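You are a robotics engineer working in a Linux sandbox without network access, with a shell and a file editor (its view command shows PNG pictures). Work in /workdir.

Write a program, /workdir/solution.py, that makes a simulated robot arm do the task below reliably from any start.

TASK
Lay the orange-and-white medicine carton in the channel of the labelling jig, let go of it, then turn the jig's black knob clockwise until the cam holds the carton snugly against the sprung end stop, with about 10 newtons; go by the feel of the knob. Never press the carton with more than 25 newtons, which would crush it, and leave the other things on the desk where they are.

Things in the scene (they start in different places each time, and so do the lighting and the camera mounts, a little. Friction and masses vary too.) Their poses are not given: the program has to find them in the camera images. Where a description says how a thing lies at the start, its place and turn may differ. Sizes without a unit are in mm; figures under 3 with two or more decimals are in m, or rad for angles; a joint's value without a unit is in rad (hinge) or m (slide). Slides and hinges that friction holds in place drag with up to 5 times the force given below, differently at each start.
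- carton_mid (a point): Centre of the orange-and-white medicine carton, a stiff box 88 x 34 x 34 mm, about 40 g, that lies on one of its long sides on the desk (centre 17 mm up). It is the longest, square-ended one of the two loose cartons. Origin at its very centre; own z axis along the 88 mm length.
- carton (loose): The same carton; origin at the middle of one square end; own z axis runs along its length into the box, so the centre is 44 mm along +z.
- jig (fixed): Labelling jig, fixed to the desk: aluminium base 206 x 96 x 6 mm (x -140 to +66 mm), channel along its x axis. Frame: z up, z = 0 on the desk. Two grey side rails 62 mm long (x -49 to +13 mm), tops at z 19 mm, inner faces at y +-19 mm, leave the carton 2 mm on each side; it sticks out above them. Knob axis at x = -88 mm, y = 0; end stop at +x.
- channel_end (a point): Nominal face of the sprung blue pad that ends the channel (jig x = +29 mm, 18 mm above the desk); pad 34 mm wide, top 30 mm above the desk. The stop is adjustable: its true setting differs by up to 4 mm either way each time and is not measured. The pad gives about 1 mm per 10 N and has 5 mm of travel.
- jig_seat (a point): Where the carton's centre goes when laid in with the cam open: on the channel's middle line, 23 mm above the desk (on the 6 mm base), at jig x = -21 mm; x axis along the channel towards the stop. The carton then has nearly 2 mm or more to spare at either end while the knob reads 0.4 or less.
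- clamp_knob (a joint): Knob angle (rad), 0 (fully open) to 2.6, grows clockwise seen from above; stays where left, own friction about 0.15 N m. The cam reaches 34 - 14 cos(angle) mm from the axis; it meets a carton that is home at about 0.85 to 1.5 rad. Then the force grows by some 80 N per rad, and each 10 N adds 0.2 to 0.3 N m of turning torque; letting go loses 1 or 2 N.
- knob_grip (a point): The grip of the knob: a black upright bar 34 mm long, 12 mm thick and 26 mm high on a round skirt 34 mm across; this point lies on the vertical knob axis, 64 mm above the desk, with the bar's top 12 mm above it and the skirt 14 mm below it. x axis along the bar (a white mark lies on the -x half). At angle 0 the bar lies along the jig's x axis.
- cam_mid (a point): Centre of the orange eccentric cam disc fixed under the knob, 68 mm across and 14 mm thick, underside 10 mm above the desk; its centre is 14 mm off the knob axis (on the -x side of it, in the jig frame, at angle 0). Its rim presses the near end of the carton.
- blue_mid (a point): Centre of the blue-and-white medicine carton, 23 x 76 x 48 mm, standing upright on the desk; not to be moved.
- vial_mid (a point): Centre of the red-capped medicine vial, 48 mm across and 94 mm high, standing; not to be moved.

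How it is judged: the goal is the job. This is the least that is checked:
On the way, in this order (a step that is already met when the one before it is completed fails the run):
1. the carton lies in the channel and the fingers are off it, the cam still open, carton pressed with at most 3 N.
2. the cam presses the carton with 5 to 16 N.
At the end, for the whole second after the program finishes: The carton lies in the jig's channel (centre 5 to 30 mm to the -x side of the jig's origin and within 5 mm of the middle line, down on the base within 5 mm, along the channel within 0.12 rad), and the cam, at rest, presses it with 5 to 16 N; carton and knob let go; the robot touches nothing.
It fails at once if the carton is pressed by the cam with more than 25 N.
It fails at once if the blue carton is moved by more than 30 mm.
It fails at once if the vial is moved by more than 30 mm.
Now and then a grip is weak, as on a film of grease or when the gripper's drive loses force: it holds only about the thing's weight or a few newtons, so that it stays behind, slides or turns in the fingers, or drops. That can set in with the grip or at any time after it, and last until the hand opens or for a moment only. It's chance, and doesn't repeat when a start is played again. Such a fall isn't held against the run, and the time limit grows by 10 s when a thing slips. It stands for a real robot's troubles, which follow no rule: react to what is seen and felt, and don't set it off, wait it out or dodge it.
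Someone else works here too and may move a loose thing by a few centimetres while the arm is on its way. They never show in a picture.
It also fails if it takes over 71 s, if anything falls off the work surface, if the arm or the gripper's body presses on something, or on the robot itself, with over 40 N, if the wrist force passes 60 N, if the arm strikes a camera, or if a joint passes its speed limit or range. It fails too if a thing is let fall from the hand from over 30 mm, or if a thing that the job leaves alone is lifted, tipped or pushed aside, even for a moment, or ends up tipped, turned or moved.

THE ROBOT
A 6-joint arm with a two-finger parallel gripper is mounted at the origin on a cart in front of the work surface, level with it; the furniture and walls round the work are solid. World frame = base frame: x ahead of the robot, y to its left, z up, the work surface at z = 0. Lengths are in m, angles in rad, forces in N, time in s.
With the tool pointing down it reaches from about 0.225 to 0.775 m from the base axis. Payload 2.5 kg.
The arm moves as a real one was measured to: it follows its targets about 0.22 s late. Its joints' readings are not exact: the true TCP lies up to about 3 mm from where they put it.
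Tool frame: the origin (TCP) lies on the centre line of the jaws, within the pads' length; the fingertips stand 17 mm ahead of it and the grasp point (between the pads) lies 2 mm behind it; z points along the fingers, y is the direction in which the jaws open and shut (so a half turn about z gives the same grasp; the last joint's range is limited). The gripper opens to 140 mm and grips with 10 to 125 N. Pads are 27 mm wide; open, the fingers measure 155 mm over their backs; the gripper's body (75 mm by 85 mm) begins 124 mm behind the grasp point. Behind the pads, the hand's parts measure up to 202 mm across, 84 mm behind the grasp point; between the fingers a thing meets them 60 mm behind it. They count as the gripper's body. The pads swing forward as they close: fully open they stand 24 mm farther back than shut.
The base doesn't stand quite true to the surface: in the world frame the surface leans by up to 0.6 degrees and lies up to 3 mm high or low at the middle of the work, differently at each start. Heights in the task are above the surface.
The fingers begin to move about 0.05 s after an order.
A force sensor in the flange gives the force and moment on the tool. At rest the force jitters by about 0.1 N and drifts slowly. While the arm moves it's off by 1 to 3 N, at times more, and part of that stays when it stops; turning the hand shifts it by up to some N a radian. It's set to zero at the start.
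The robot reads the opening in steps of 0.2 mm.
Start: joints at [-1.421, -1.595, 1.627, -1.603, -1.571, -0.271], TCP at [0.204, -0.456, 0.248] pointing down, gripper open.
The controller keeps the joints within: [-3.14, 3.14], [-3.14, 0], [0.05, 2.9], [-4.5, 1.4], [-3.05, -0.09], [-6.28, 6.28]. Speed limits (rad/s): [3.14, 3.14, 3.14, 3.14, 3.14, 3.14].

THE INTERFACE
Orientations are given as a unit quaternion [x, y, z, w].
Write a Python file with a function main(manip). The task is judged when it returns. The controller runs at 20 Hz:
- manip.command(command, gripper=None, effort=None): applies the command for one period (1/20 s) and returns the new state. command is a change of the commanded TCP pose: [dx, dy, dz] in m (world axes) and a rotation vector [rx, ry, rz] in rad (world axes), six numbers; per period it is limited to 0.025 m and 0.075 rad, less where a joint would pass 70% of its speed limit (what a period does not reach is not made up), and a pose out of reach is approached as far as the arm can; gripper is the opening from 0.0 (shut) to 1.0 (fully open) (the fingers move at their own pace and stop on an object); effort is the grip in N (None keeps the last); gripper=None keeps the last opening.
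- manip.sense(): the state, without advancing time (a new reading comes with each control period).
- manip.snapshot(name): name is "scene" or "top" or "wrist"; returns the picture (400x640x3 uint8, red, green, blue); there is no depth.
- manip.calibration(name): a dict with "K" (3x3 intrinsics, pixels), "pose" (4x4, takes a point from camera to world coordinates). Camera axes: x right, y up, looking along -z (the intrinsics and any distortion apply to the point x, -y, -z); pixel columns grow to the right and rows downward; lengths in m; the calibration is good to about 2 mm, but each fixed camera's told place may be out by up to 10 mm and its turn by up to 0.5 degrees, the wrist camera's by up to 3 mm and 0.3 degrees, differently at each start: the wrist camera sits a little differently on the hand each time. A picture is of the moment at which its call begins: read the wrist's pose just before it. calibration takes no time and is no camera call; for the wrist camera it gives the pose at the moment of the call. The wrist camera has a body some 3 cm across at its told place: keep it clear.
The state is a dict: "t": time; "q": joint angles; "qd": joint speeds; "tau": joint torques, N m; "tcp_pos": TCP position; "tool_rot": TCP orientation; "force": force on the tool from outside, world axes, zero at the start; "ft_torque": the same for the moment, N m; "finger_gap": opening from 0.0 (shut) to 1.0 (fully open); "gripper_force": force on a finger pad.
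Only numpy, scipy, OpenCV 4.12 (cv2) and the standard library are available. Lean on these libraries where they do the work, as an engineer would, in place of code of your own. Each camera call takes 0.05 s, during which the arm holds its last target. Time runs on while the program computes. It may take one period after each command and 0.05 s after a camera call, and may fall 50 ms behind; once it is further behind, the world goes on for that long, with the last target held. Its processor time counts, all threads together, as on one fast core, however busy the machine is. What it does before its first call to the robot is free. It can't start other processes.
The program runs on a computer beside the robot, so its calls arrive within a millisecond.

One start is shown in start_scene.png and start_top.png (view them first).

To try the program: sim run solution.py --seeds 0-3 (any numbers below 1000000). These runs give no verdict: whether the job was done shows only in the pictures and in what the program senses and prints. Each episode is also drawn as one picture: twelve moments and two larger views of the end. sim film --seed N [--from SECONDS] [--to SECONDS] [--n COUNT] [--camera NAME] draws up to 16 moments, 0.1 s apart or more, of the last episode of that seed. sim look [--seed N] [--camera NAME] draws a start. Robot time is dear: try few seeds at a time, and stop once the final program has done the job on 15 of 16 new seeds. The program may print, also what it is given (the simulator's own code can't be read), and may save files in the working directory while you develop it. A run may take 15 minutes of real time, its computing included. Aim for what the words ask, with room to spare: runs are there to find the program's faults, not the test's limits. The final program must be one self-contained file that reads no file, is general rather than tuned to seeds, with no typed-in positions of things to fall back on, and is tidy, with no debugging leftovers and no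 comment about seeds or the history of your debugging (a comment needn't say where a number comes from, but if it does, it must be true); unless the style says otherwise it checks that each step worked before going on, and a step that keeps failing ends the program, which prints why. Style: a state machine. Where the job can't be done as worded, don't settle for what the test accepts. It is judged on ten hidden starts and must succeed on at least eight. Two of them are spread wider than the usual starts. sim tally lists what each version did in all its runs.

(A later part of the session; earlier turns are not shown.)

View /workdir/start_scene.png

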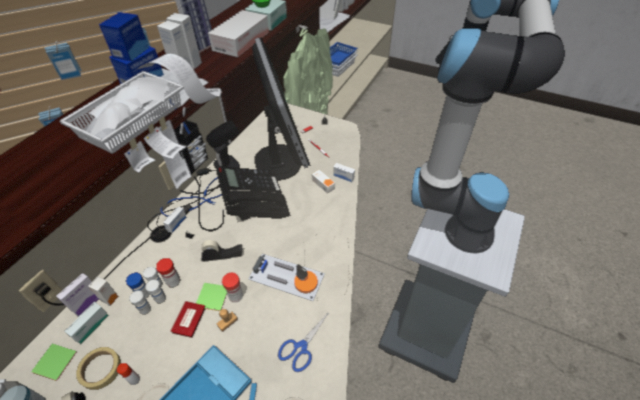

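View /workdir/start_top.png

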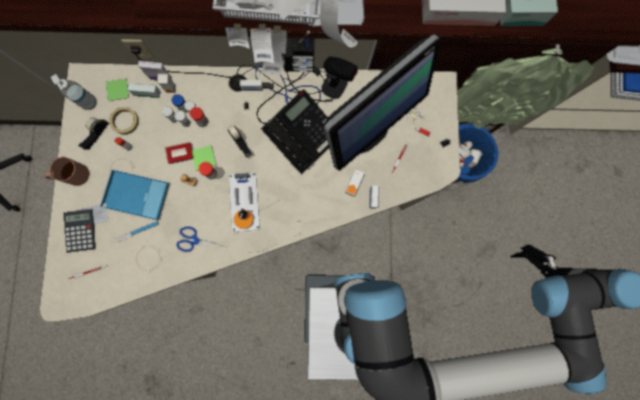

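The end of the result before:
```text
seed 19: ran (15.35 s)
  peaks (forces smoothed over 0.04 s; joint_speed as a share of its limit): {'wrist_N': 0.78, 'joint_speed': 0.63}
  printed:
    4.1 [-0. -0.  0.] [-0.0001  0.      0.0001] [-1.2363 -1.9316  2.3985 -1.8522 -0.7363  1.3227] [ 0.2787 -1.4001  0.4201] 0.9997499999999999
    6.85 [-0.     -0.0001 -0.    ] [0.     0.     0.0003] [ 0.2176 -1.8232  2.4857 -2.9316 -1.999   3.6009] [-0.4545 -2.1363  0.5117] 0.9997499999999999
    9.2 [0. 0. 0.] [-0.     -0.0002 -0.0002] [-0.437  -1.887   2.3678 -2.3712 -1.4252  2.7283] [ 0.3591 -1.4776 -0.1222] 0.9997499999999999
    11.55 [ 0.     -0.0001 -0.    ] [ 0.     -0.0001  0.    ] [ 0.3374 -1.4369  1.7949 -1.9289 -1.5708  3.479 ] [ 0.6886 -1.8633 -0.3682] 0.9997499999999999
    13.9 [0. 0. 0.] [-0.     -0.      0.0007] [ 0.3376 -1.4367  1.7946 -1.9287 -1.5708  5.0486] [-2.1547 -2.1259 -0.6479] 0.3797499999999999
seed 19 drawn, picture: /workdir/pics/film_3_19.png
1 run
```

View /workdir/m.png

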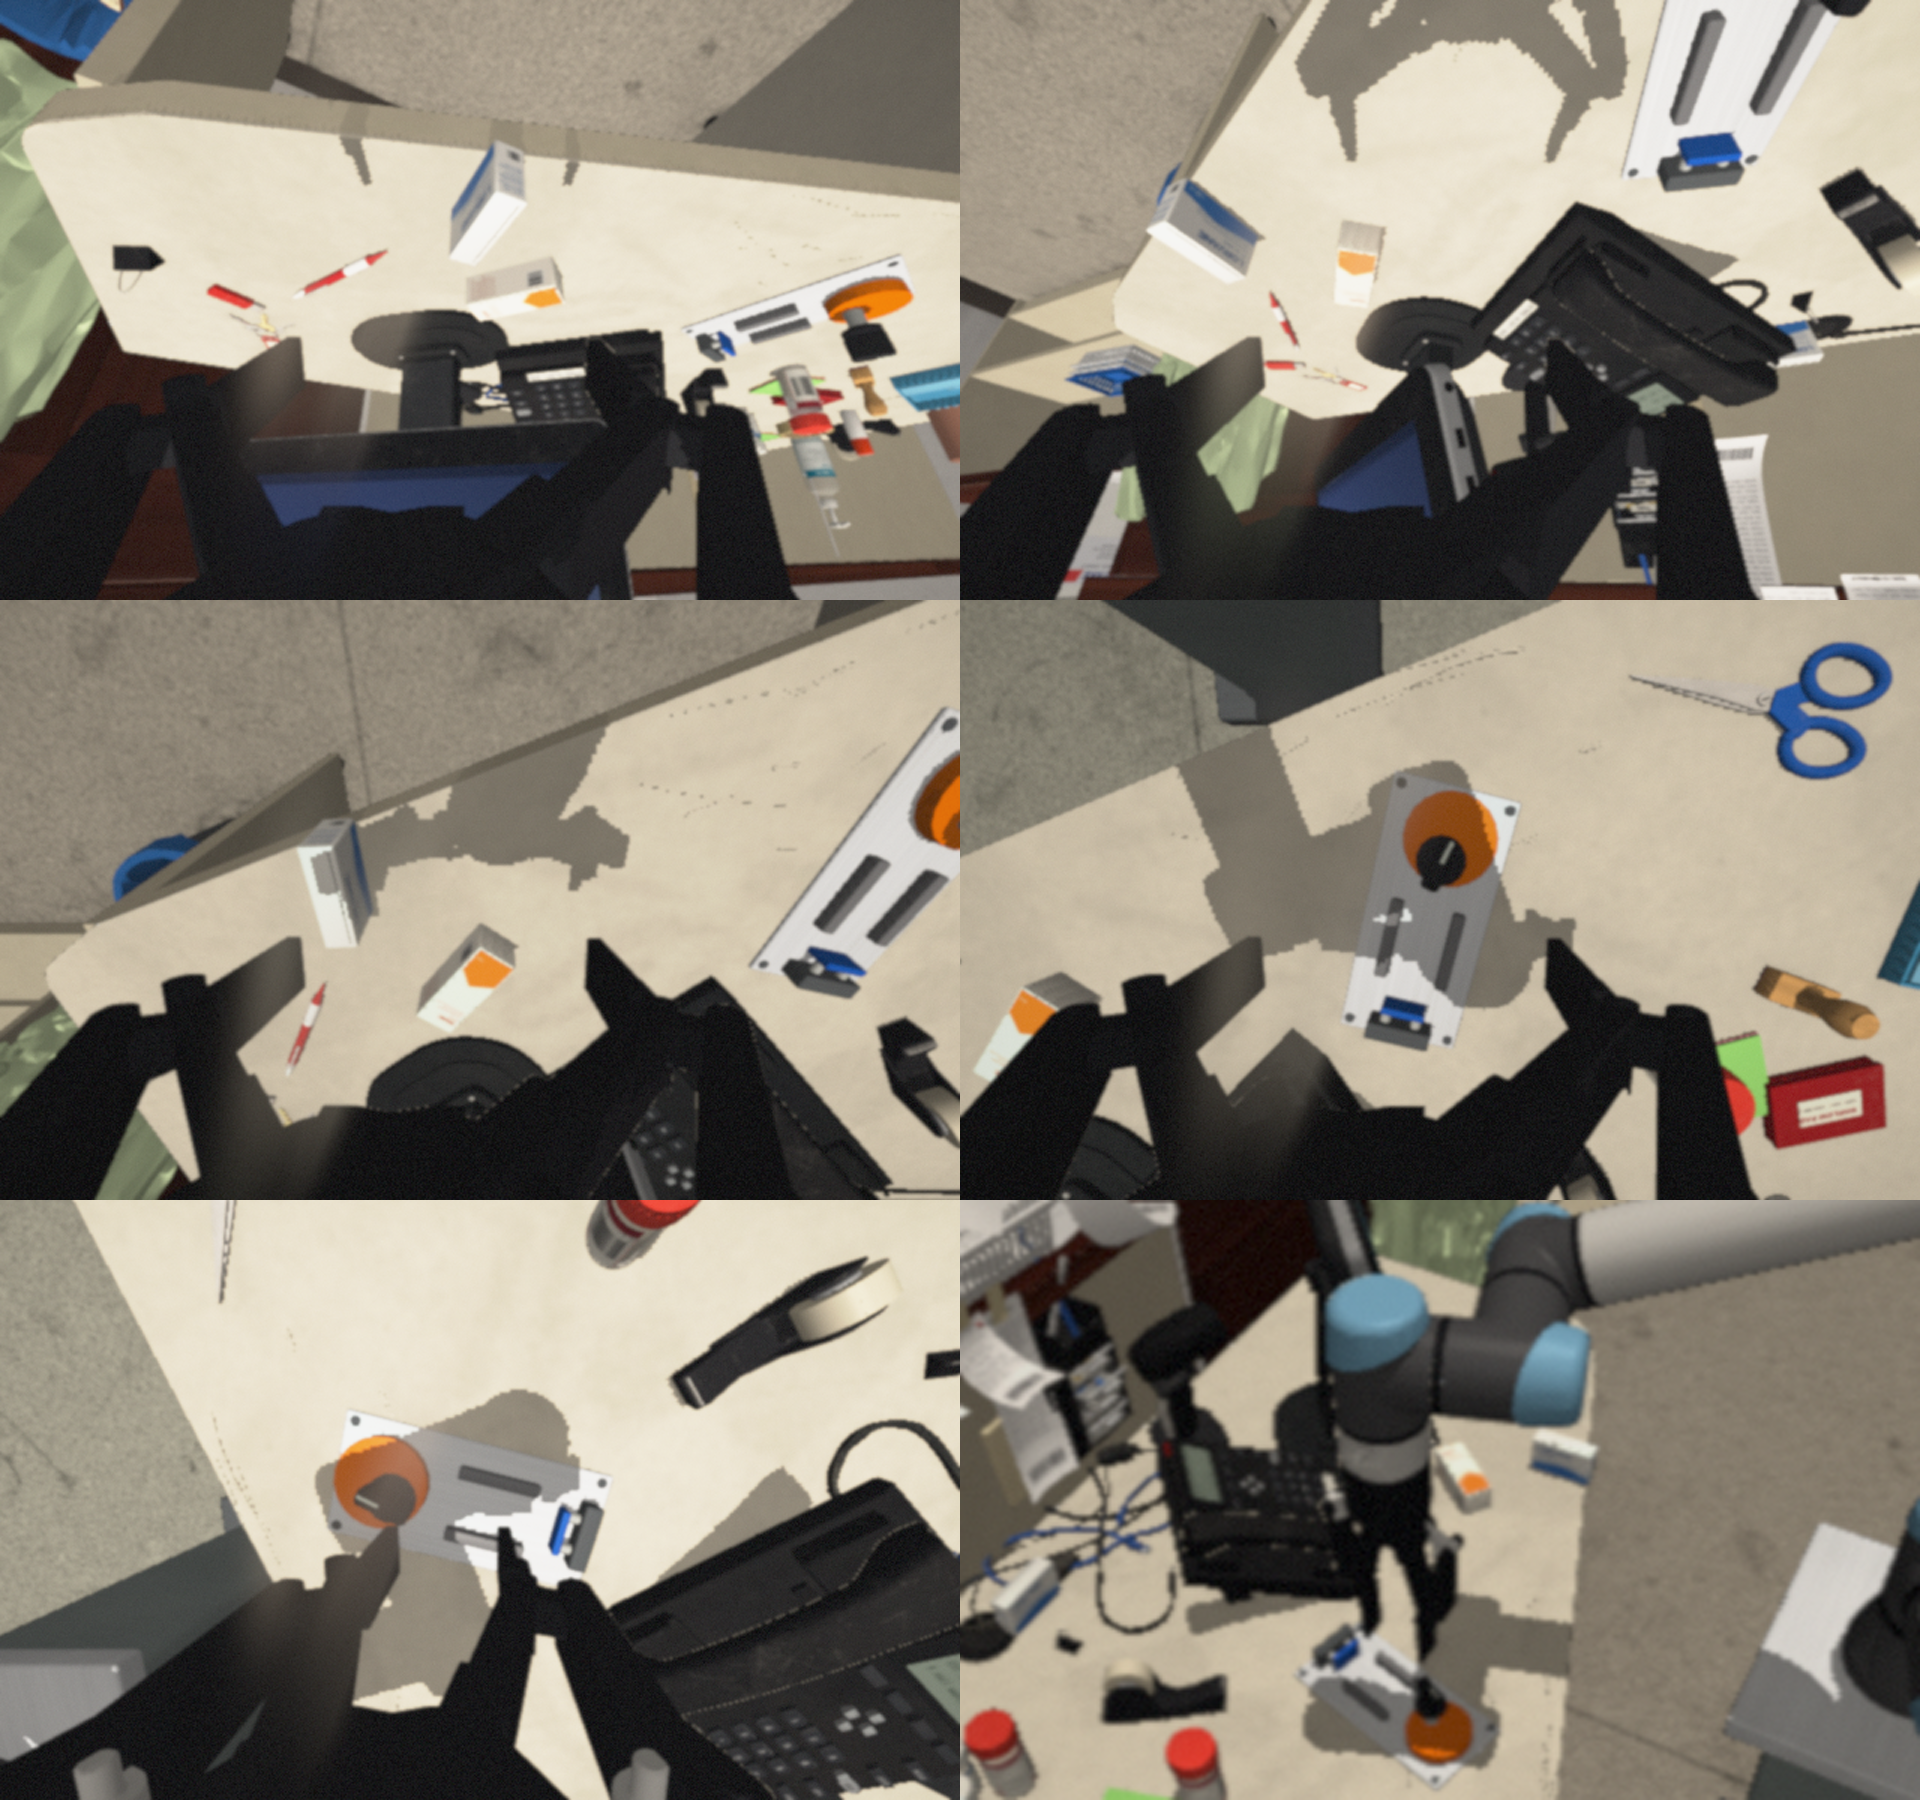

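```bash
cd /workdir; cat > t5.py <<'E'
import cv2,numpy as np,pickle,glob
from scipy.spatial.transform import Rotation as R
np.set_printoptions(precision=3,suppress=True,linewidth=200)
o,_=pickle.load(open(glob.glob('d/p2*')[0],'rb'))
def ray(i,u,v):
    c=o[i]['wrist'][1];u=(u-960*(i%2))/1.5;v=(v-600*(i//2))/1.5
    K,P=c['K'],c['pose'];d=P[:3,:3]@[(u-K[0,2])/K[0,0],-(v-K[1,2])/K[1,1],-1];return P[:3,3],d/np.linalg.norm(d)
p,a=ray(0,250,440);_,b=ray(0,600,420);n=np.cross(a,b)
for uv in((1425,365),(1448,367),(1385,412),(1345,462)):
    q,d=ray(1,*uv);print(q+d*((p-q)@n)/(d@n))
for uv in((489,969),(440,1018)):
    q,d=ray(2,*uv);print('carton',q+d*(.034-q[2])/d[2])
cv2.imwrite('m.png',np.vstack([cv2.resize(x[200:290,160:460,::-1],None,fx=6,fy=6,interpolation=cv2.INTER_CUBIC) for x in (o[3]['wrist'][0],o[4]['wrist'][0],pickle.load(open(glob.glob('d/p1*')[0],'rb'))[0][1]['wrist'][0])]))
for x in o:
    s=x['s'];r=R.from_quat(s['tool_rot']);P=x['wrist'][1]['pose'];print(r.inv().apply(P[:3,3]-s['tcp_pos']))
print(x['wrist'][1]['K'],r.inv().as_matrix()@P[:3,:3])
E
python3 t5.py
```

View /workdir/m.png

```text
[0.54  0.073 0.137]
[0.561 0.082 0.132]
[ 0.628 -0.01   0.135]
[ 0.819 -0.185  0.129]
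carton [0.524 0.014 0.034]
carton [ 0.577 -0.026  0.034]
[ 0.07   0.019 -0.207]
[ 0.07   0.019 -0.207]
[ 0.07   0.019 -0.207]
[ 0.07   0.019 -0.207]
[ 0.07   0.019 -0.207]
[[281.57    0.    322.302]
 [  0.    281.57  205.533]
 [  0.      0.      1.   ]] [[ 0.001  0.977  0.211]
 [ 1.    -0.001 -0.001]
 [-0.     0.211 -0.977]]
```

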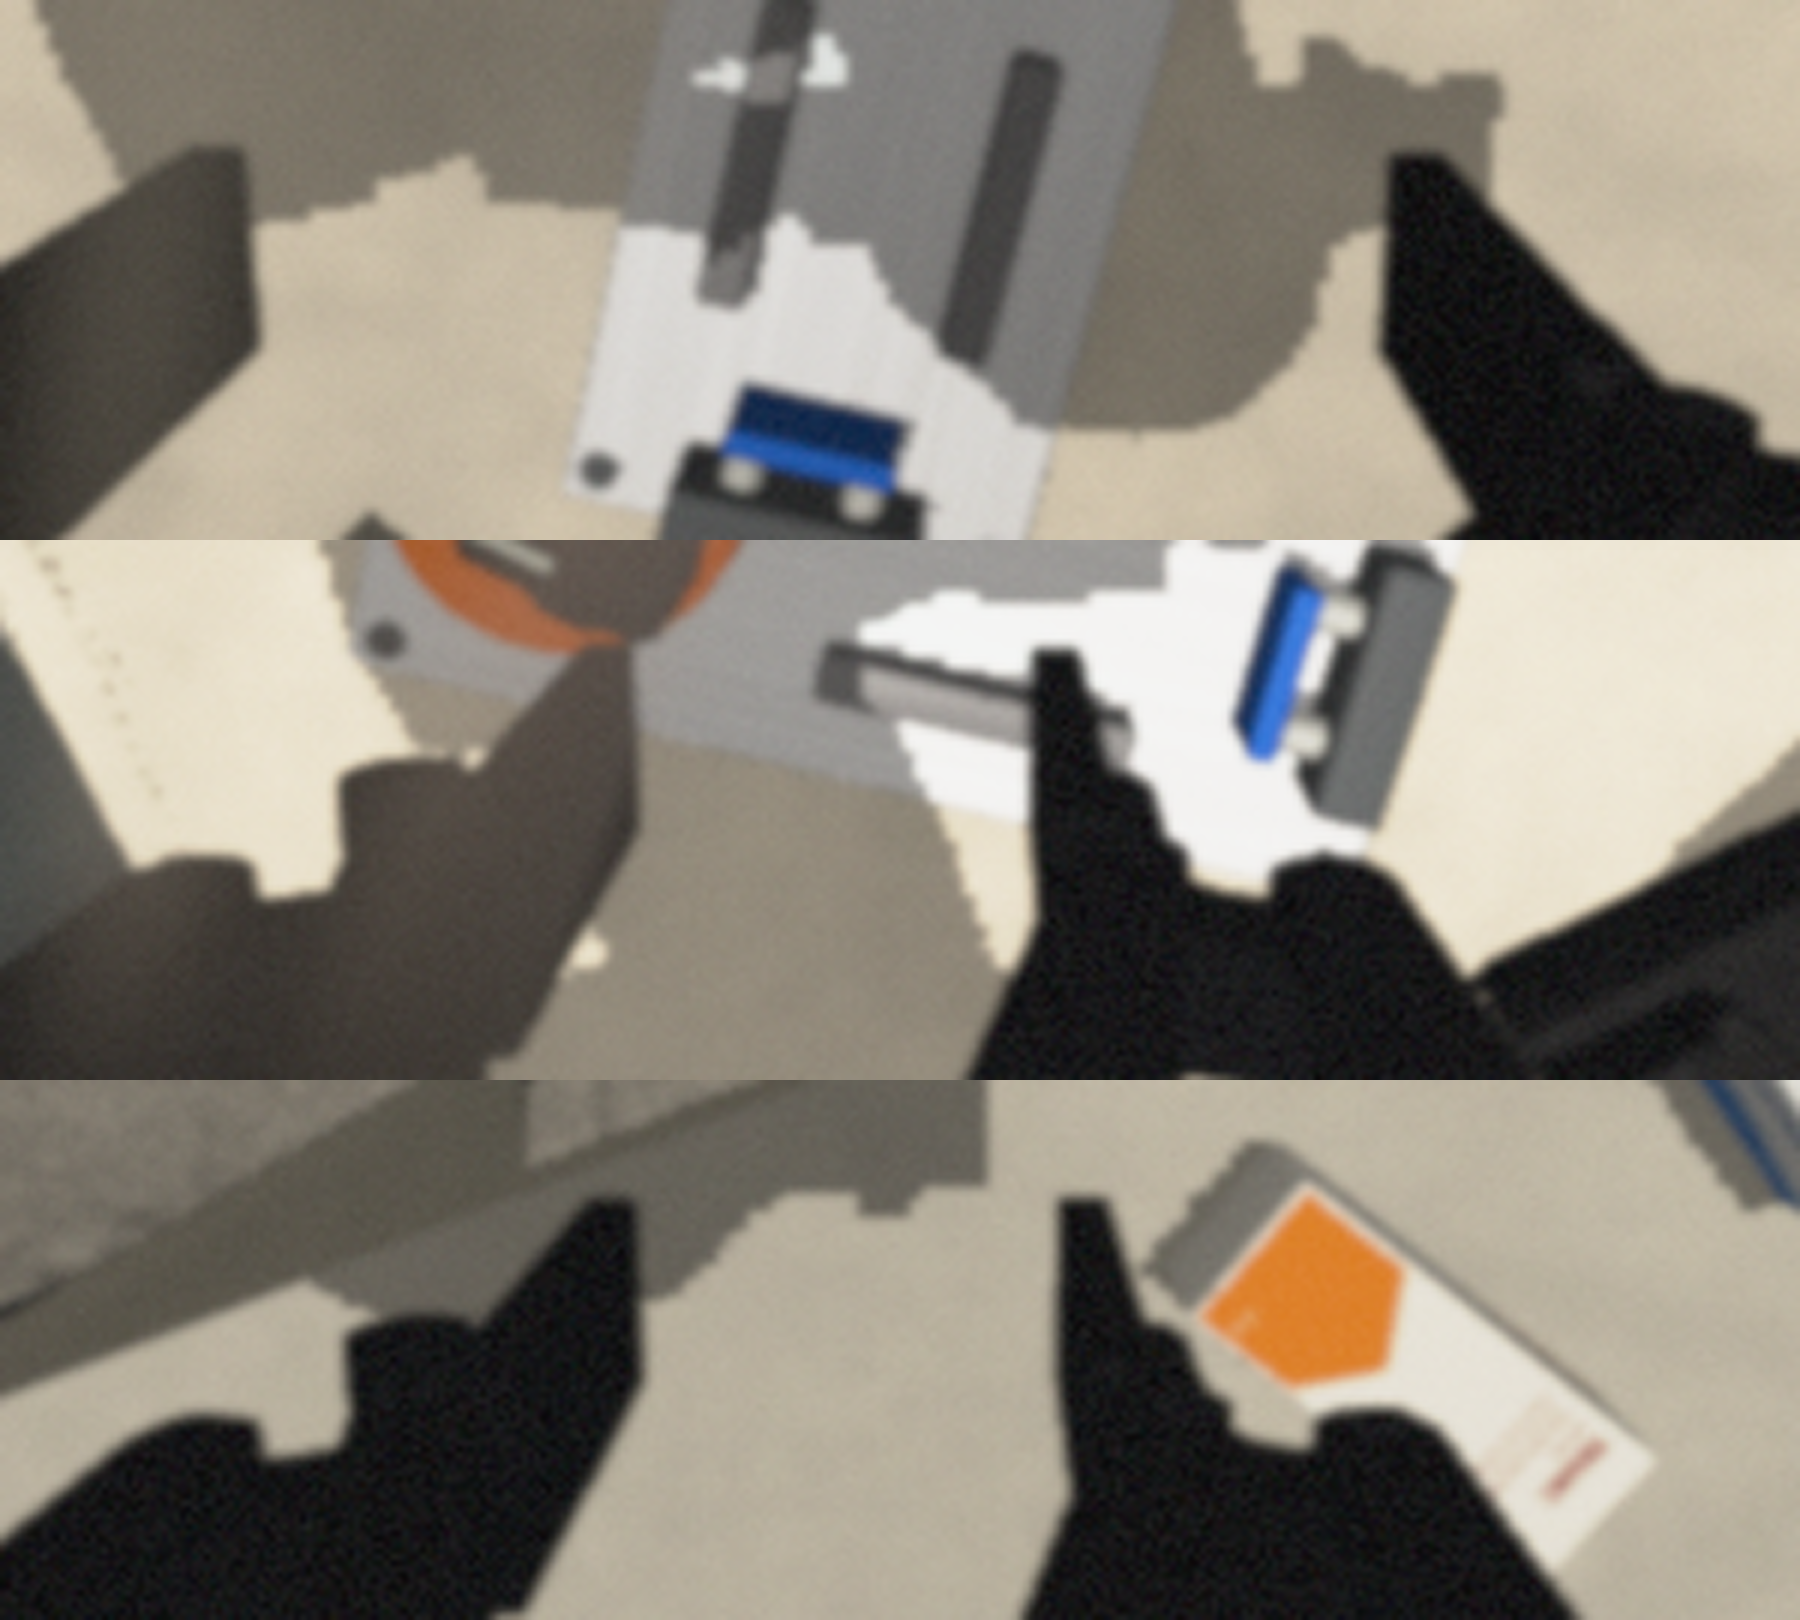

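```bash
cd /workdir; cat > vis.py <<'E'
"""Lay the orange-and-white carton in the labelling jig and clamp it by feel.

The overhead camera says roughly where things are, the wrist camera measures
them by fitting edge models, and the wrist's force sensor guards every move and
tells when the cam is snug. The job is the state machine in class Job.
"""
from collections import namedtuple

import cv2
import numpy as np
from scipy import ndimage
from scipy.optimize import least_squares
from scipy.spatial.transform import Rotation

DT = 0.05

# Carton frame: origin at its centre, x along it and away from the label's end.
CARTON_LENGTH, CARTON_SIDE = 0.088, 0.034
LABEL = [(-0.0428, -0.0159), (-0.0188, -0.0159), (-0.0088, 0.0),
         (-0.0188, 0.0159), (-0.0428, 0.0159)]
LABEL_CENTRE = -0.0282

# Jig frame, as in the task.
BASE_TOP, RAIL_TOP = 0.006, 0.019
SCREWS = [(x, y) for x in (-0.133, 0.059) for y in (-0.041, 0.041)]
SCREW_RADIUS, SCREW_TOP = 0.004, 0.007
KNOB_X, SKIRT_TOP = -0.088, 0.050
CAM_RADIUS, CAM_THROW, CAM_BOTTOM, CAM_TOP = 0.034, 0.014, 0.010, 0.024
PAD_X, PAD_BOTTOM = 0.029, 0.007

# Hand.
FULL_GAP = 0.140
TIP_AHEAD, TIP_AHEAD_OPEN, PAD_HALF_WIDTH = 0.017, -0.007, 0.0135


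class Failure(Exception):
    """A step did not work; the message says why."""


# ---------------------------------------------------------------- geometry

def pose(xyz=(0, 0, 0), yaw=0.0, pitch=0.0, roll=0.0):
    T = np.eye(4)
    T[:3, :3] = Rotation.from_euler("ZYX", [yaw, pitch, roll]).as_matrix()
    T[:3, 3] = xyz
    return T


def transform(T, points):
    return np.asarray(points) @ T[:3, :3].T + T[:3, 3]


def heading(T):
    return np.arctan2(T[1, 0], T[0, 0])


def wrap(angle):
    return (angle + np.pi) % (2 * np.pi) - np.pi


def hand_pose(xyz, yaw, lean=0.0):
    """Fingers down, jaws across `yaw`, wrist leaning back against `yaw`, camera behind."""
    return pose(xyz, yaw) @ pose(pitch=np.pi - lean)


# ------------------------------------------------------------------ vision

GREY, WARM, BLUE = range(3)


class View:
    """A picture, as channels GREY, WARM (red less blue) and BLUE, and its camera."""

    def __init__(self, rgb, K, camera):
        self.rgb = rgb.astype(np.float32)
        self.K, self.camera = np.asarray(K), np.asarray(camera)
        red, green, blue = cv2.split(self.rgb)
        self.channels = [(red + green + blue) / 3, red - blue, blue]

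    def project(self, points):
        local = (points - self.camera[:3, 3]) @ self.camera[:3, :3]
        return local[..., :2] / local[..., 2:] * [-self.K[0, 0], self.K[1, 1]] + self.K[:2, 2]

    def on_plane(self, pixel, z):
        x, y = (np.asarray(pixel) - self.K[:2, 2]) / np.diag(self.K)[:2]
        ray = self.camera[:3, :3] @ [x, -y, -1]
        return self.camera[:3, 3] + ray * (z - self.camera[2, 3]) / ray[2]

    def balanced_hsv(self):
        """HSV of the picture with its bright pixels, mostly desk, scaled to a fixed beige."""
        grey = self.channels[GREY][::4, ::4]
        desk = np.median(self.rgb[::4, ::4][grey >= np.percentile(grey, 80)], axis=0)
        return cv2.cvtColor(self.rgb * np.float32([0.9, 0.83, 0.7] / desk), cv2.COLOR_RGB2HSV)

    def blobs(self, colour, z):
        """The patches of a colour, each as (centre, area, saturation) on the plane at height z."""
        hue, saturation, value = cv2.split(self.balanced_hsv())
        low, high, least = {"orange": (14, 46, 0.5), "blue": (195, 255, 0.25)}[colour]
        mask = (hue > low) & (hue < high) & (saturation > least) & (value > 0.2)
        count, labels, stats, centres = cv2.connectedComponentsWithStats(mask.astype(np.uint8))
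        found = []
        for i in range(1, count):
            if stats[i, cv2.CC_STAT_AREA] >= 5:
                centre, right, down = (self.on_plane(centres[i] + d, z)
                                       for d in ((0, 0), (1, 0), (0, 1)))
                pixel_area = abs(np.cross(right - centre, down - centre)[2])
                found.append(Blob(centre, stats[i, cv2.CC_STAT_AREA] * pixel_area,
                                  np.median(saturation[labels == i])))
        return found


Blob = namedtuple("Blob", "centre area saturation")

# Short pieces of outline: `ends` is (n, 2, 3). Seen from above, the picture's
# `channel` is higher on a piece's left if `sign` is 1 and lower if it is -1.
Edges = namedtuple("Edges", "ends channel sign")


def line(a, b, count, channel, sign):
    points = np.linspace(a, b, count + 1)
    return Edges(np.stack([points[:-1], points[1:]], 1), np.full(count, channel), np.full(count, sign))


def circle(centre, radius, count, channel, sign):
    angle = np.linspace(0, 2 * np.pi, count, endpoint=False)[:, None] + [-0.01, 0.01]
    ends = centre + radius * np.stack([np.cos(angle), np.sin(angle), 0 * angle], -1)
    return Edges(ends, np.full(count, channel), np.full(count, sign))


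def join(parts):
    return Edges(*(np.concatenate(field) for field in zip(*parts)))


def placed(T, edges):
    return edges._replace(ends=transform(T, edges.ends))


def sample(image, pixels):
    pixels = pixels.astype(np.float32)
    return cv2.remap(image, pixels[..., 0], pixels[..., 1], cv2.INTER_LINEAR,
                     borderMode=cv2.BORDER_REPLICATE)


def in_picture(view, edges):
    """The pixel at the middle of each piece, and the unit normal to its left."""
    a, b = view.project(edges.ends).transpose(1, 0, 2)
    along = (b - a) / np.linalg.norm(b - a, axis=1, keepdims=True)
    return (a + b) / 2, along[:, ::-1] * [1, -1]


def search(view, edges, around, reach, step, yaws):
    """The level pose, on a grid about the point `around`, at which the edges show best."""
    light = cv2.GaussianBlur(view.channels[GREY], (0, 0), 3) + 20
    slopes = {}
    for channel in np.unique(edges.channel):
        smooth = cv2.GaussianBlur(view.channels[channel], (0, 0), 1.2)
        slopes[channel] = cv2.merge([cv2.Sobel(smooth, cv2.CV_32F, dx, 1 - dx, scale=1 / 8) / light
                                     for dx in (1, 0)])
    ticks = np.arange(-reach, reach + step / 2, step)
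    shifts = np.stack(np.meshgrid(ticks, ticks, [0.0]), -1).reshape(-1, 3)
    best_score, best = -np.inf, None
    for yaw in yaws:
        turned = placed(pose(around, yaw), edges)
        _, normal = in_picture(view, turned)
        pixels = view.project(turned.ends.mean(1) + shifts[:, None])
        score = 0
        for channel, slope in slopes.items():
            mine = edges.channel == channel
            across = np.einsum("gnk,nk->gn", sample(slope, pixels[:, mine]),
                               normal[mine] * edges.sign[mine, None])
            score = score + np.tanh(across / 0.05).sum(1)
        if score.max() > best_score:
            best_score, best = score.max(), pose(around + shifts[score.argmax()], yaw)
    return best


def find_steps(view, edges, reach):
    """For each piece, the step in the picture near it: (pixel, normal, whether there is one)."""
    middle, normal = in_picture(view, edges)
    offsets = np.arange(-reach - 1.5, reach + 1.6, 0.25)
    pixels = middle[:, None] + offsets[:, None] * normal[:, None]
    profiles = np.stack([sample(channel, pixels) for channel in view.channels])
    rows = np.arange(len(middle))
    profile = profiles[edges.channel, rows] * edges.sign[:, None]
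    slope = ndimage.gaussian_filter1d(profile, 2.5, axis=1, order=1)[:, 5:-5] * 4
    offsets = offsets[5:-5]
    peak = (slope * np.exp(-0.5 * (offsets / reach) ** 2)).argmax(1)
    for _ in range(3):
        peak = np.clip(peak, 1, len(offsets) - 2)
        peak += slope[rows[:, None], peak[:, None] + [-1, 0, 1]].argmax(1) - 1
    inside = (peak > 0) & (peak < len(offsets) - 1)
    peak = np.clip(peak, 1, len(offsets) - 2)
    before, top, after = (slope[rows, peak + k] for k in (-1, 0, 1))
    fraction = np.clip(0.5 * (after - before) / np.maximum(2 * top - before - after, 1e-6), -1, 1)
    found = inside & (top > 1.5 + 0.015 * profiles[GREY].mean(1))
    return middle + (offsets[peak] + 0.25 * fraction)[:, None] * normal, normal, found


def fit(view, model, spread, reaches=(4, 2.5, 1.5)):
    """Fit `model` (parameters -> Edges); the parameters are expected within `spread` of zero.

    Returns the parameters and the share of the edges that the picture confirms.
    """
    spread = np.asarray(spread)
    scaled = np.zeros(len(spread))
    for reach in reaches:
        target, normal, found = find_steps(view, model(scaled * spread), reach)

        def misses(x):
            middle = view.project(model(x * spread).ends.mean(1))
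            return ((middle - target) * normal).sum(1)[found]

        scaled = least_squares(lambda x: np.r_[misses(x) / (0.2 * reach), x], scaled,
                               loss="cauchy", xtol=1e-3, ftol=1e-3, max_nfev=15).x
    return scaled * spread, np.sum(np.abs(misses(scaled)) < 0.8) / len(found)


def nudge(p):
    """The small motion with parameters x, y, z, yaw, pitch, roll."""
    return pose(p[:3], *p[3:6])


def fingertip_edges():
    """Outline of the fully open fingertips, in the tool frame."""
    w, y, z = PAD_HALF_WIDTH, FULL_GAP / 2, TIP_AHEAD_OPEN
    parts = []
    for side in (1, -1):
        parts += [line((-w + 0.002, side * y, z), (w - 0.002, side * y, z), 10, GREY, -side),
                  line((w, side * (y + 0.0015), z), (w, side * (y + 0.0045), z), 4, GREY, -side)]
    return join(parts)


def carton_edges(labelled):
    """Outline of the carton's top face and, if it is on top, of the orange label."""
    x, y = CARTON_LENGTH / 2, CARTON_SIDE / 2
    start = LABEL[1][0] + 0.006 if labelled else -x + 0.002
    parts = [line((start, -y, y), (x - 0.002, -y, y), 14, BLUE, 1),
             line((x - 0.002, y, y), (start, y, y), 14, BLUE, 1),
             line((x, -y + 0.002, y), (x, y - 0.002, y), 8, BLUE, 1)]
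    if not labelled:
        return join(parts + [line((-x, y - 0.002, y), (-x, -y + 0.002, y), 8, BLUE, 1)])
    corners = np.c_[LABEL, np.full(len(LABEL), y)]
    for a, b in zip(corners, np.roll(corners, -1, 0)):
        parts.append(line(a + 0.1 * (b - a), b + 0.1 * (a - b), 8, WARM, 1))
    return join(parts)


def jig_edges(eye):
    """The jig's fixed edges (screws and rails) as seen from `eye`, in the jig's frame."""
    parts = [circle((x, y, SCREW_TOP), SCREW_RADIUS, 12, GREY, -1) for x, y in SCREWS]
    for low in (-0.029, 0.019):
        for y, sign in ((low, -1), (low + 0.010, 1)):
            facing = sign * (eye[1] - y) > 0
            z = BASE_TOP if facing else RAIL_TOP
            parts.append(line((-0.044, y, z), (0.008, y, z), 8, GREY, sign))
    return join(parts)


def cam_edges(eye, angle):
    """Outline of the cam at a knob angle, as seen from `eye`, in the jig's frame."""
    rim = circle((KNOB_X, 0, CAM_TOP), CAM_RADIUS, 48, WARM, 1)
    outward = rim.ends.mean(1)[:, :2] - (KNOB_X, 0)
    rim.ends[outward @ (eye[:2] - (KNOB_X - CAM_THROW, 0)) > CAM_RADIUS ** 2, :, 2] = CAM_BOTTOM
    rim.ends[..., :2] += CAM_THROW * np.array([-np.cos(angle), np.sin(angle)])
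    return rim


def pad_edges(x):
    return line((x, 0.014, PAD_BOTTOM), (x, -0.014, PAD_BOTTOM), 10, WARM, -1)


def measure_jig(view, guess, angle, reach):
    """Returns the jig's pose, the knob's angle, the pad's x and the share of edges confirmed."""
    eye = transform(np.linalg.inv(guess), view.camera[:3, 3])
    fixed = jig_edges(eye)
    if reach:
        guess = search(view, join([fixed, cam_edges(eye, angle)]), guess[:3, 3], reach, 0.002,
                       heading(guess) + np.arange(-0.15, 0.151, 0.025))
        eye = transform(np.linalg.inv(guess), view.camera[:3, 3])
        fixed = jig_edges(eye)
    p, share = fit(view, lambda p: placed(guess @ nudge(p), join([fixed, cam_edges(eye, angle + p[6])])),
                   [0.005, 0.005, 0.005, 0.03, 0.004, 0.004, 0.3])
    jig = guess @ nudge(p)
    (pad,), _ = fit(view, lambda q: placed(jig, pad_edges(PAD_X + q[0])), [0.01], (6, 2))
    return jig, angle + p[6], PAD_X + pad, share


def measure_carton(view, guess, labelled, spread=(0.004, 0.004, 0.003, 0.05, 0.003, 0.003)):
    edges = carton_edges(labelled)
    p, share = fit(view, lambda p: placed(guess @ nudge(p), edges), spread)
    return guess @ nudge(p), share


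def spot_jig_and_label(view):
    """Rough pose of the jig, and place of the carton's label, in the overhead picture."""
    oranges = [b for b in view.blobs("orange", CAM_TOP) if b.saturation > 0.58]
    span = PAD_X - KNOB_X + CAM_THROW
    pairs = [(abs(np.linalg.norm(pad.centre - cam.centre) - span), cam.centre, pad.centre)
             for cam in oranges if 0.0016 < cam.area < 0.0045
             for pad in view.blobs("blue", CAM_TOP) if pad.area < 0.001]
    miss, cam, pad = min(pairs, key=lambda pair: pair[0], default=(np.inf, None, None))
    if miss > 0.025:
        raise Failure("the overhead camera does not see the jig")
    yaw = np.arctan2(*(pad - cam)[1::-1])
    jig = pose((*cam[:2], 0), yaw) @ pose((CAM_THROW - KNOB_X, 0, 0))
    labels = [b for b in oranges if 0.0004 < b.area < 0.0012 and np.linalg.norm(b.centre - cam) > 0.05]
    if not labels:
        raise Failure("the overhead camera does not see the carton")
    return jig, max(labels, key=lambda b: b.saturation * np.sqrt(b.area)).centre
E
cat > t6.py <<'E'
from vis import *
import pickle,glob,time
np.set_printoptions(precision=4,suppress=True,linewidth=200)
def draw(v,e,im=None,S=4):
    if im is None: im=cv2.resize(v.rgb[:,:,::-1].astype(np.uint8),None,fx=S,fy=S,interpolation=cv2.INTER_CUBIC)
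    m,n=in_picture(v,e);t,_,f=find_steps(v,e,1.5)
    for a,b,k in zip(m,t,f):
        cv2.circle(im,tuple(np.round((a+.5)*S-.5).astype(int)),2,(0,255,0) if k and np.linalg.norm(a-b)<.8 else (255,0,255),-1)
    return im
def crop(v,e,im,w=640,h=900,S=4):
    c=in_picture(v,e)[0].mean(0)*S;return cv2.getRectSubPix(im,(w,h),(float(c[0]),float(c[1])))
if __name__=='__main__':
  c0=pickle.load(open(glob.glob('d/p0*')[0],'rb'));c=c0['top'][1]
  for s in range(48):
    v=View(cv2.imread(f'L/top_{s}.png')[:,:,::-1],c['K'],c['pose'])
    try: j,l=spot_jig_and_label(v);print(s,j[:2,3],round(heading(j),2),l[:2],end=' | ' if s%2==0 else '\n')
    except Failure as e: print(s,e)
  O=pickle.load(open(glob.glob('d/p1*')[0],'rb'))[0]+pickle.load(open(glob.glob('d/p2*')[0],'rb'))[0]
  def tool(s):
    T=np.eye(4);T[:3,:3]=Rotation.from_quat(s['tool_rot']).as_matrix();T[:3,3]=s['tcp_pos'];return T
  for o in [c0]+O[4:8]:
    v=View(o['wrist'][0],o['wrist'][1]['K'],o['wrist'][1]['pose']);T=tool(o['s'])
    print('tips',fit(v,lambda p:placed(T@pose(p),fingertip_edges()),[.003]*3,(7,3,1.5)))
  ims=[]
  for i,o in enumerate(O):
    v=View(o['wrist'][0],o['wrist'][1]['K'],o['wrist'][1]['pose'])
    j,l=spot_jig_and_label(View(O[0 if i<4 else 4]['top'][0],o['top'][1]['K'],o['top'][1]['pose'])) if 0 else ((pose((.467,.243,0),-.3),(.45,.03)) if i<4 else (pose((.49,.3,0),-.25),(.53,.01)))
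    if i in(2,3,7,8):
      t=time.time();J,a,p,sh=measure_jig(v,j,.15,.026);print('jig',J[:3,3],Rotation.from_matrix(J[:3,:3]).as_euler('ZYX'),a,p,sh,time.time()-t)
      eye=transform(np.linalg.inv(J),v.camera[:3,3]);e=placed(J,join([jig_edges(eye),cam_edges(eye,a),pad_edges(p)]));ims.append(crop(v,e,draw(v,e)))
    if i in(0,2,3,5,6):
      t=time.time();b=min([b for b in v.blobs('orange',.034) if b.area>3e-4],key=lambda b:np.linalg.norm(b.centre[:2]-l))
      sh_=pose((-LABEL_CENTRE,0,-.017))
      g=search(v,placed(sh_,carton_edges(True)),b.centre,.006,.002,np.arange(0,6.28,.08))@sh_
      C,sh=measure_carton(v,g,True);print('carton',b,C[:3,3],heading(C),sh,time.time()-t)
      e=placed(C,carton_edges(True));ims.append(crop(v,e,draw(v,e)))
  ims.append(ims[0]*0)
  cv2.imwrite('m.png',cv2.resize(np.vstack([np.hstack(ims[:5]),np.hstack(ims[5:])]),None,fx=.62,fy=.62,interpolation=cv2.INTER_AREA))
E
python3 t6.py
```

View /workdir/m.png

```text
0 [0.4681 0.2428] -0.37 [0.4526 0.0272] | 1 [0.4632 0.4429] 0.31 [0.4799 0.1069]
2 [0.502  0.3288] -0.27 [ 0.5373 -0.0021] | 3 [0.5329 0.3152] 0.03 [ 0.5027 -0.0059]
4 [0.4446 0.4205] -0.29 [0.4454 0.1076] | 5 [0.4722 0.404 ] -0.15 [0.4655 0.1695]
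6 [0.5228 0.4264] 0.21 [ 0.5302 -0.0235] | 7 [0.4898 0.3092] -0.1 [0.5089 0.0302]
8 [0.4601 0.3819] -0.03 [0.5107 0.6121] | 9 [0.4287 0.3678] 0.17 [ 0.4725 -0.0548]
10 [0.5304 0.2994] -0.23 [0.4731 0.0068] | 11 [0.4394 0.3427] 0.18 [0.4117 0.1454]
12 [0.4916 0.3988] -0.29 [0.5159 0.0042] | 13 [0.5123 0.325 ] 0.07 [1.1225 1.1472]
14 [0.4158 0.3831] 0.24 [ 0.5326 -0.0469] | 15 [0.4461 0.3952] 0.18 [ 0.5374 -0.071 ]
16 [0.5084 0.3157] -0.12 [ 0.4807 -0.0058] | 17 [0.533  0.2716] -0.11 [0.4921 0.0084]
18 [0.5273 0.2562] 0.01 [ 0.5223 -0.0821] | 19 [0.4961 0.3125] -0.25 [1.0893 1.0344]
20 [0.4632 0.4133] 0.01 [0.4778 0.0394] | 21 the overhead camera does not see the jig
22 [0.5087 0.306 ] 0.09 [ 0.4504 -0.0186] | 23 [0.5395 0.2741] -0.22 [ 0.4853 -0.006 ]
24 the overhead camera does not see the jig
25 [0.4861 0.331 ] -0.34 [ 0.5027 -0.092 ]
26 [0.4875 0.3704] 0.13 [0.5095 0.0132] | 27 [0.4823 0.3695] -0.3 [0.5041 0.1407]
28 [0.4347 0.3579] -0.34 [ 0.5431 -0.0345] | 29 [0.4889 0.357 ] -0.18 [0.4541 0.2183]
30 [0.48   0.2715] 0.22 [ 0.4778 -0.0785] | 31 [0.5293 0.2708] -0.06 [ 0.538  -0.0336]
32 [0.4608 0.3813] -0.17 [0.423  0.2031] | 33 [0.4896 0.3475] -0.19 [0.5195 0.0075]
34 [0.4664 0.3536] 0.12 [ 0.5302 -0.0602] | 35 [0.5053 0.3871] 0.27 [ 0.5309 -0.0196]
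36 [0.4947 0.3779] -0.07 [0.4577 0.1454] | 37 [0.4493 0.3012] 0.11 [0.4804 0.0034]
38 [0.4395 0.3391] 0.08 [0.46  0.111] | 39 [0.4554 0.351 ] -0.15 [ 0.4961 -0.0478]
40 [0.4642 0.3573] -0.36 [0.4457 0.026 ] | 41 [0.4225 0.4008] 0.2 [1.0885 0.8129]
42 [0.3648 0.5826] 1.88 [ 0.4748 -0.1374] | 43 [0.5348 0.2567] 0.18 [ 0.4912 -0.0627]
44 [0.4222 0.3774] 0.3 [0.4206 0.2185] | 45 [0.417  0.3604] 0.19 [0.4366 0.0794]
46 [0.5375 0.2503] 0.05 [ 0.4956 -0.0827] | 47 [0.4412 0.3804] -0.27 [ 0.5121 -0.0617]
tips (array([-0.    , -0.0012, -0.0026]), np.float64(0.17857142857142858))
tips (array([-0.    , -0.0008,  0.0002]), np.float64(0.10714285714285714))
tips (array([ 0.0004, -0.0016,  0.0071]), np.float64(0.2857142857142857))
tips (array([ 0.    ,  0.004 , -0.0004]), np.float64(0.17857142857142858))
tips (array([-0.0011,  0.0016, -0.0132]), np.float64(0.32142857142857145))
carton Blob(centre=array([0.4542, 0.0313, 0.034 ]), area=np.float64(0.0008698564225193401), saturation=np.float32(0.8163422)) [0.4741 0.0535 0.0137] 0.9230948655911221 0.7631578947368421 0.04287266731262207
jig [0.4697 0.244  0.0022] [-0.3288 -0.003   0.0093] 0.35806568592592913 0.03496291468389988 0.7421875 0.10903477668762207
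carton Blob(centre=array([0.4557, 0.026 , 0.034 ]), area=np.float64(0.000890526118563223), saturation=np.float32(0.8169038)) [0.471  0.0524 0.0207] 0.9086689701984545 0.7631578947368421 0.04303455352783203
jig [0.4681 0.244  0.0019] [-0.327  -0.0199  0.0015] 0.31601549866236794 0.03431195428104823 0.8515625 0.099273681640625
carton Blob(centre=array([0.4536, 0.0276, 0.034 ]), area=np.float64(0.000866006017192858), saturation=np.float32(0.78154993)) [0.4704 0.0535 0.0205] 0.905109166795171 0.7631578947368421 0.038941144943237305
carton Blob(centre=array([0.526 , 0.0098, 0.034 ]), area=np.float64(0.0007514518076074743), saturation=np.float32(0.6164949)) [ 0.554  -0.0114  0.0125] -0.6516063527321514 1.0 0.04134559631347656
carton Blob(centre=array([0.5257, 0.0108, 0.034 ]), area=np.float64(0.0008327363525601408), saturation=np.float32(0.8177383)) [ 0.5483 -0.0066  0.0167] -0.6433675245772477 0.8552631578947368 0.037702083587646484
jig [ 0.4946  0.2962 -0.0021] [-0.2448 -0.018   0.0027] 0.2167034653777737 0.034082743312472796 0.9453125 0.09444427490234375
jig [ 0.4916  0.2948 -0.0005] [-0.2372 -0.0533 -0.0282] 0.17573008939586407 0.0352930720075244 0.7578125 0.09743905067443848
```

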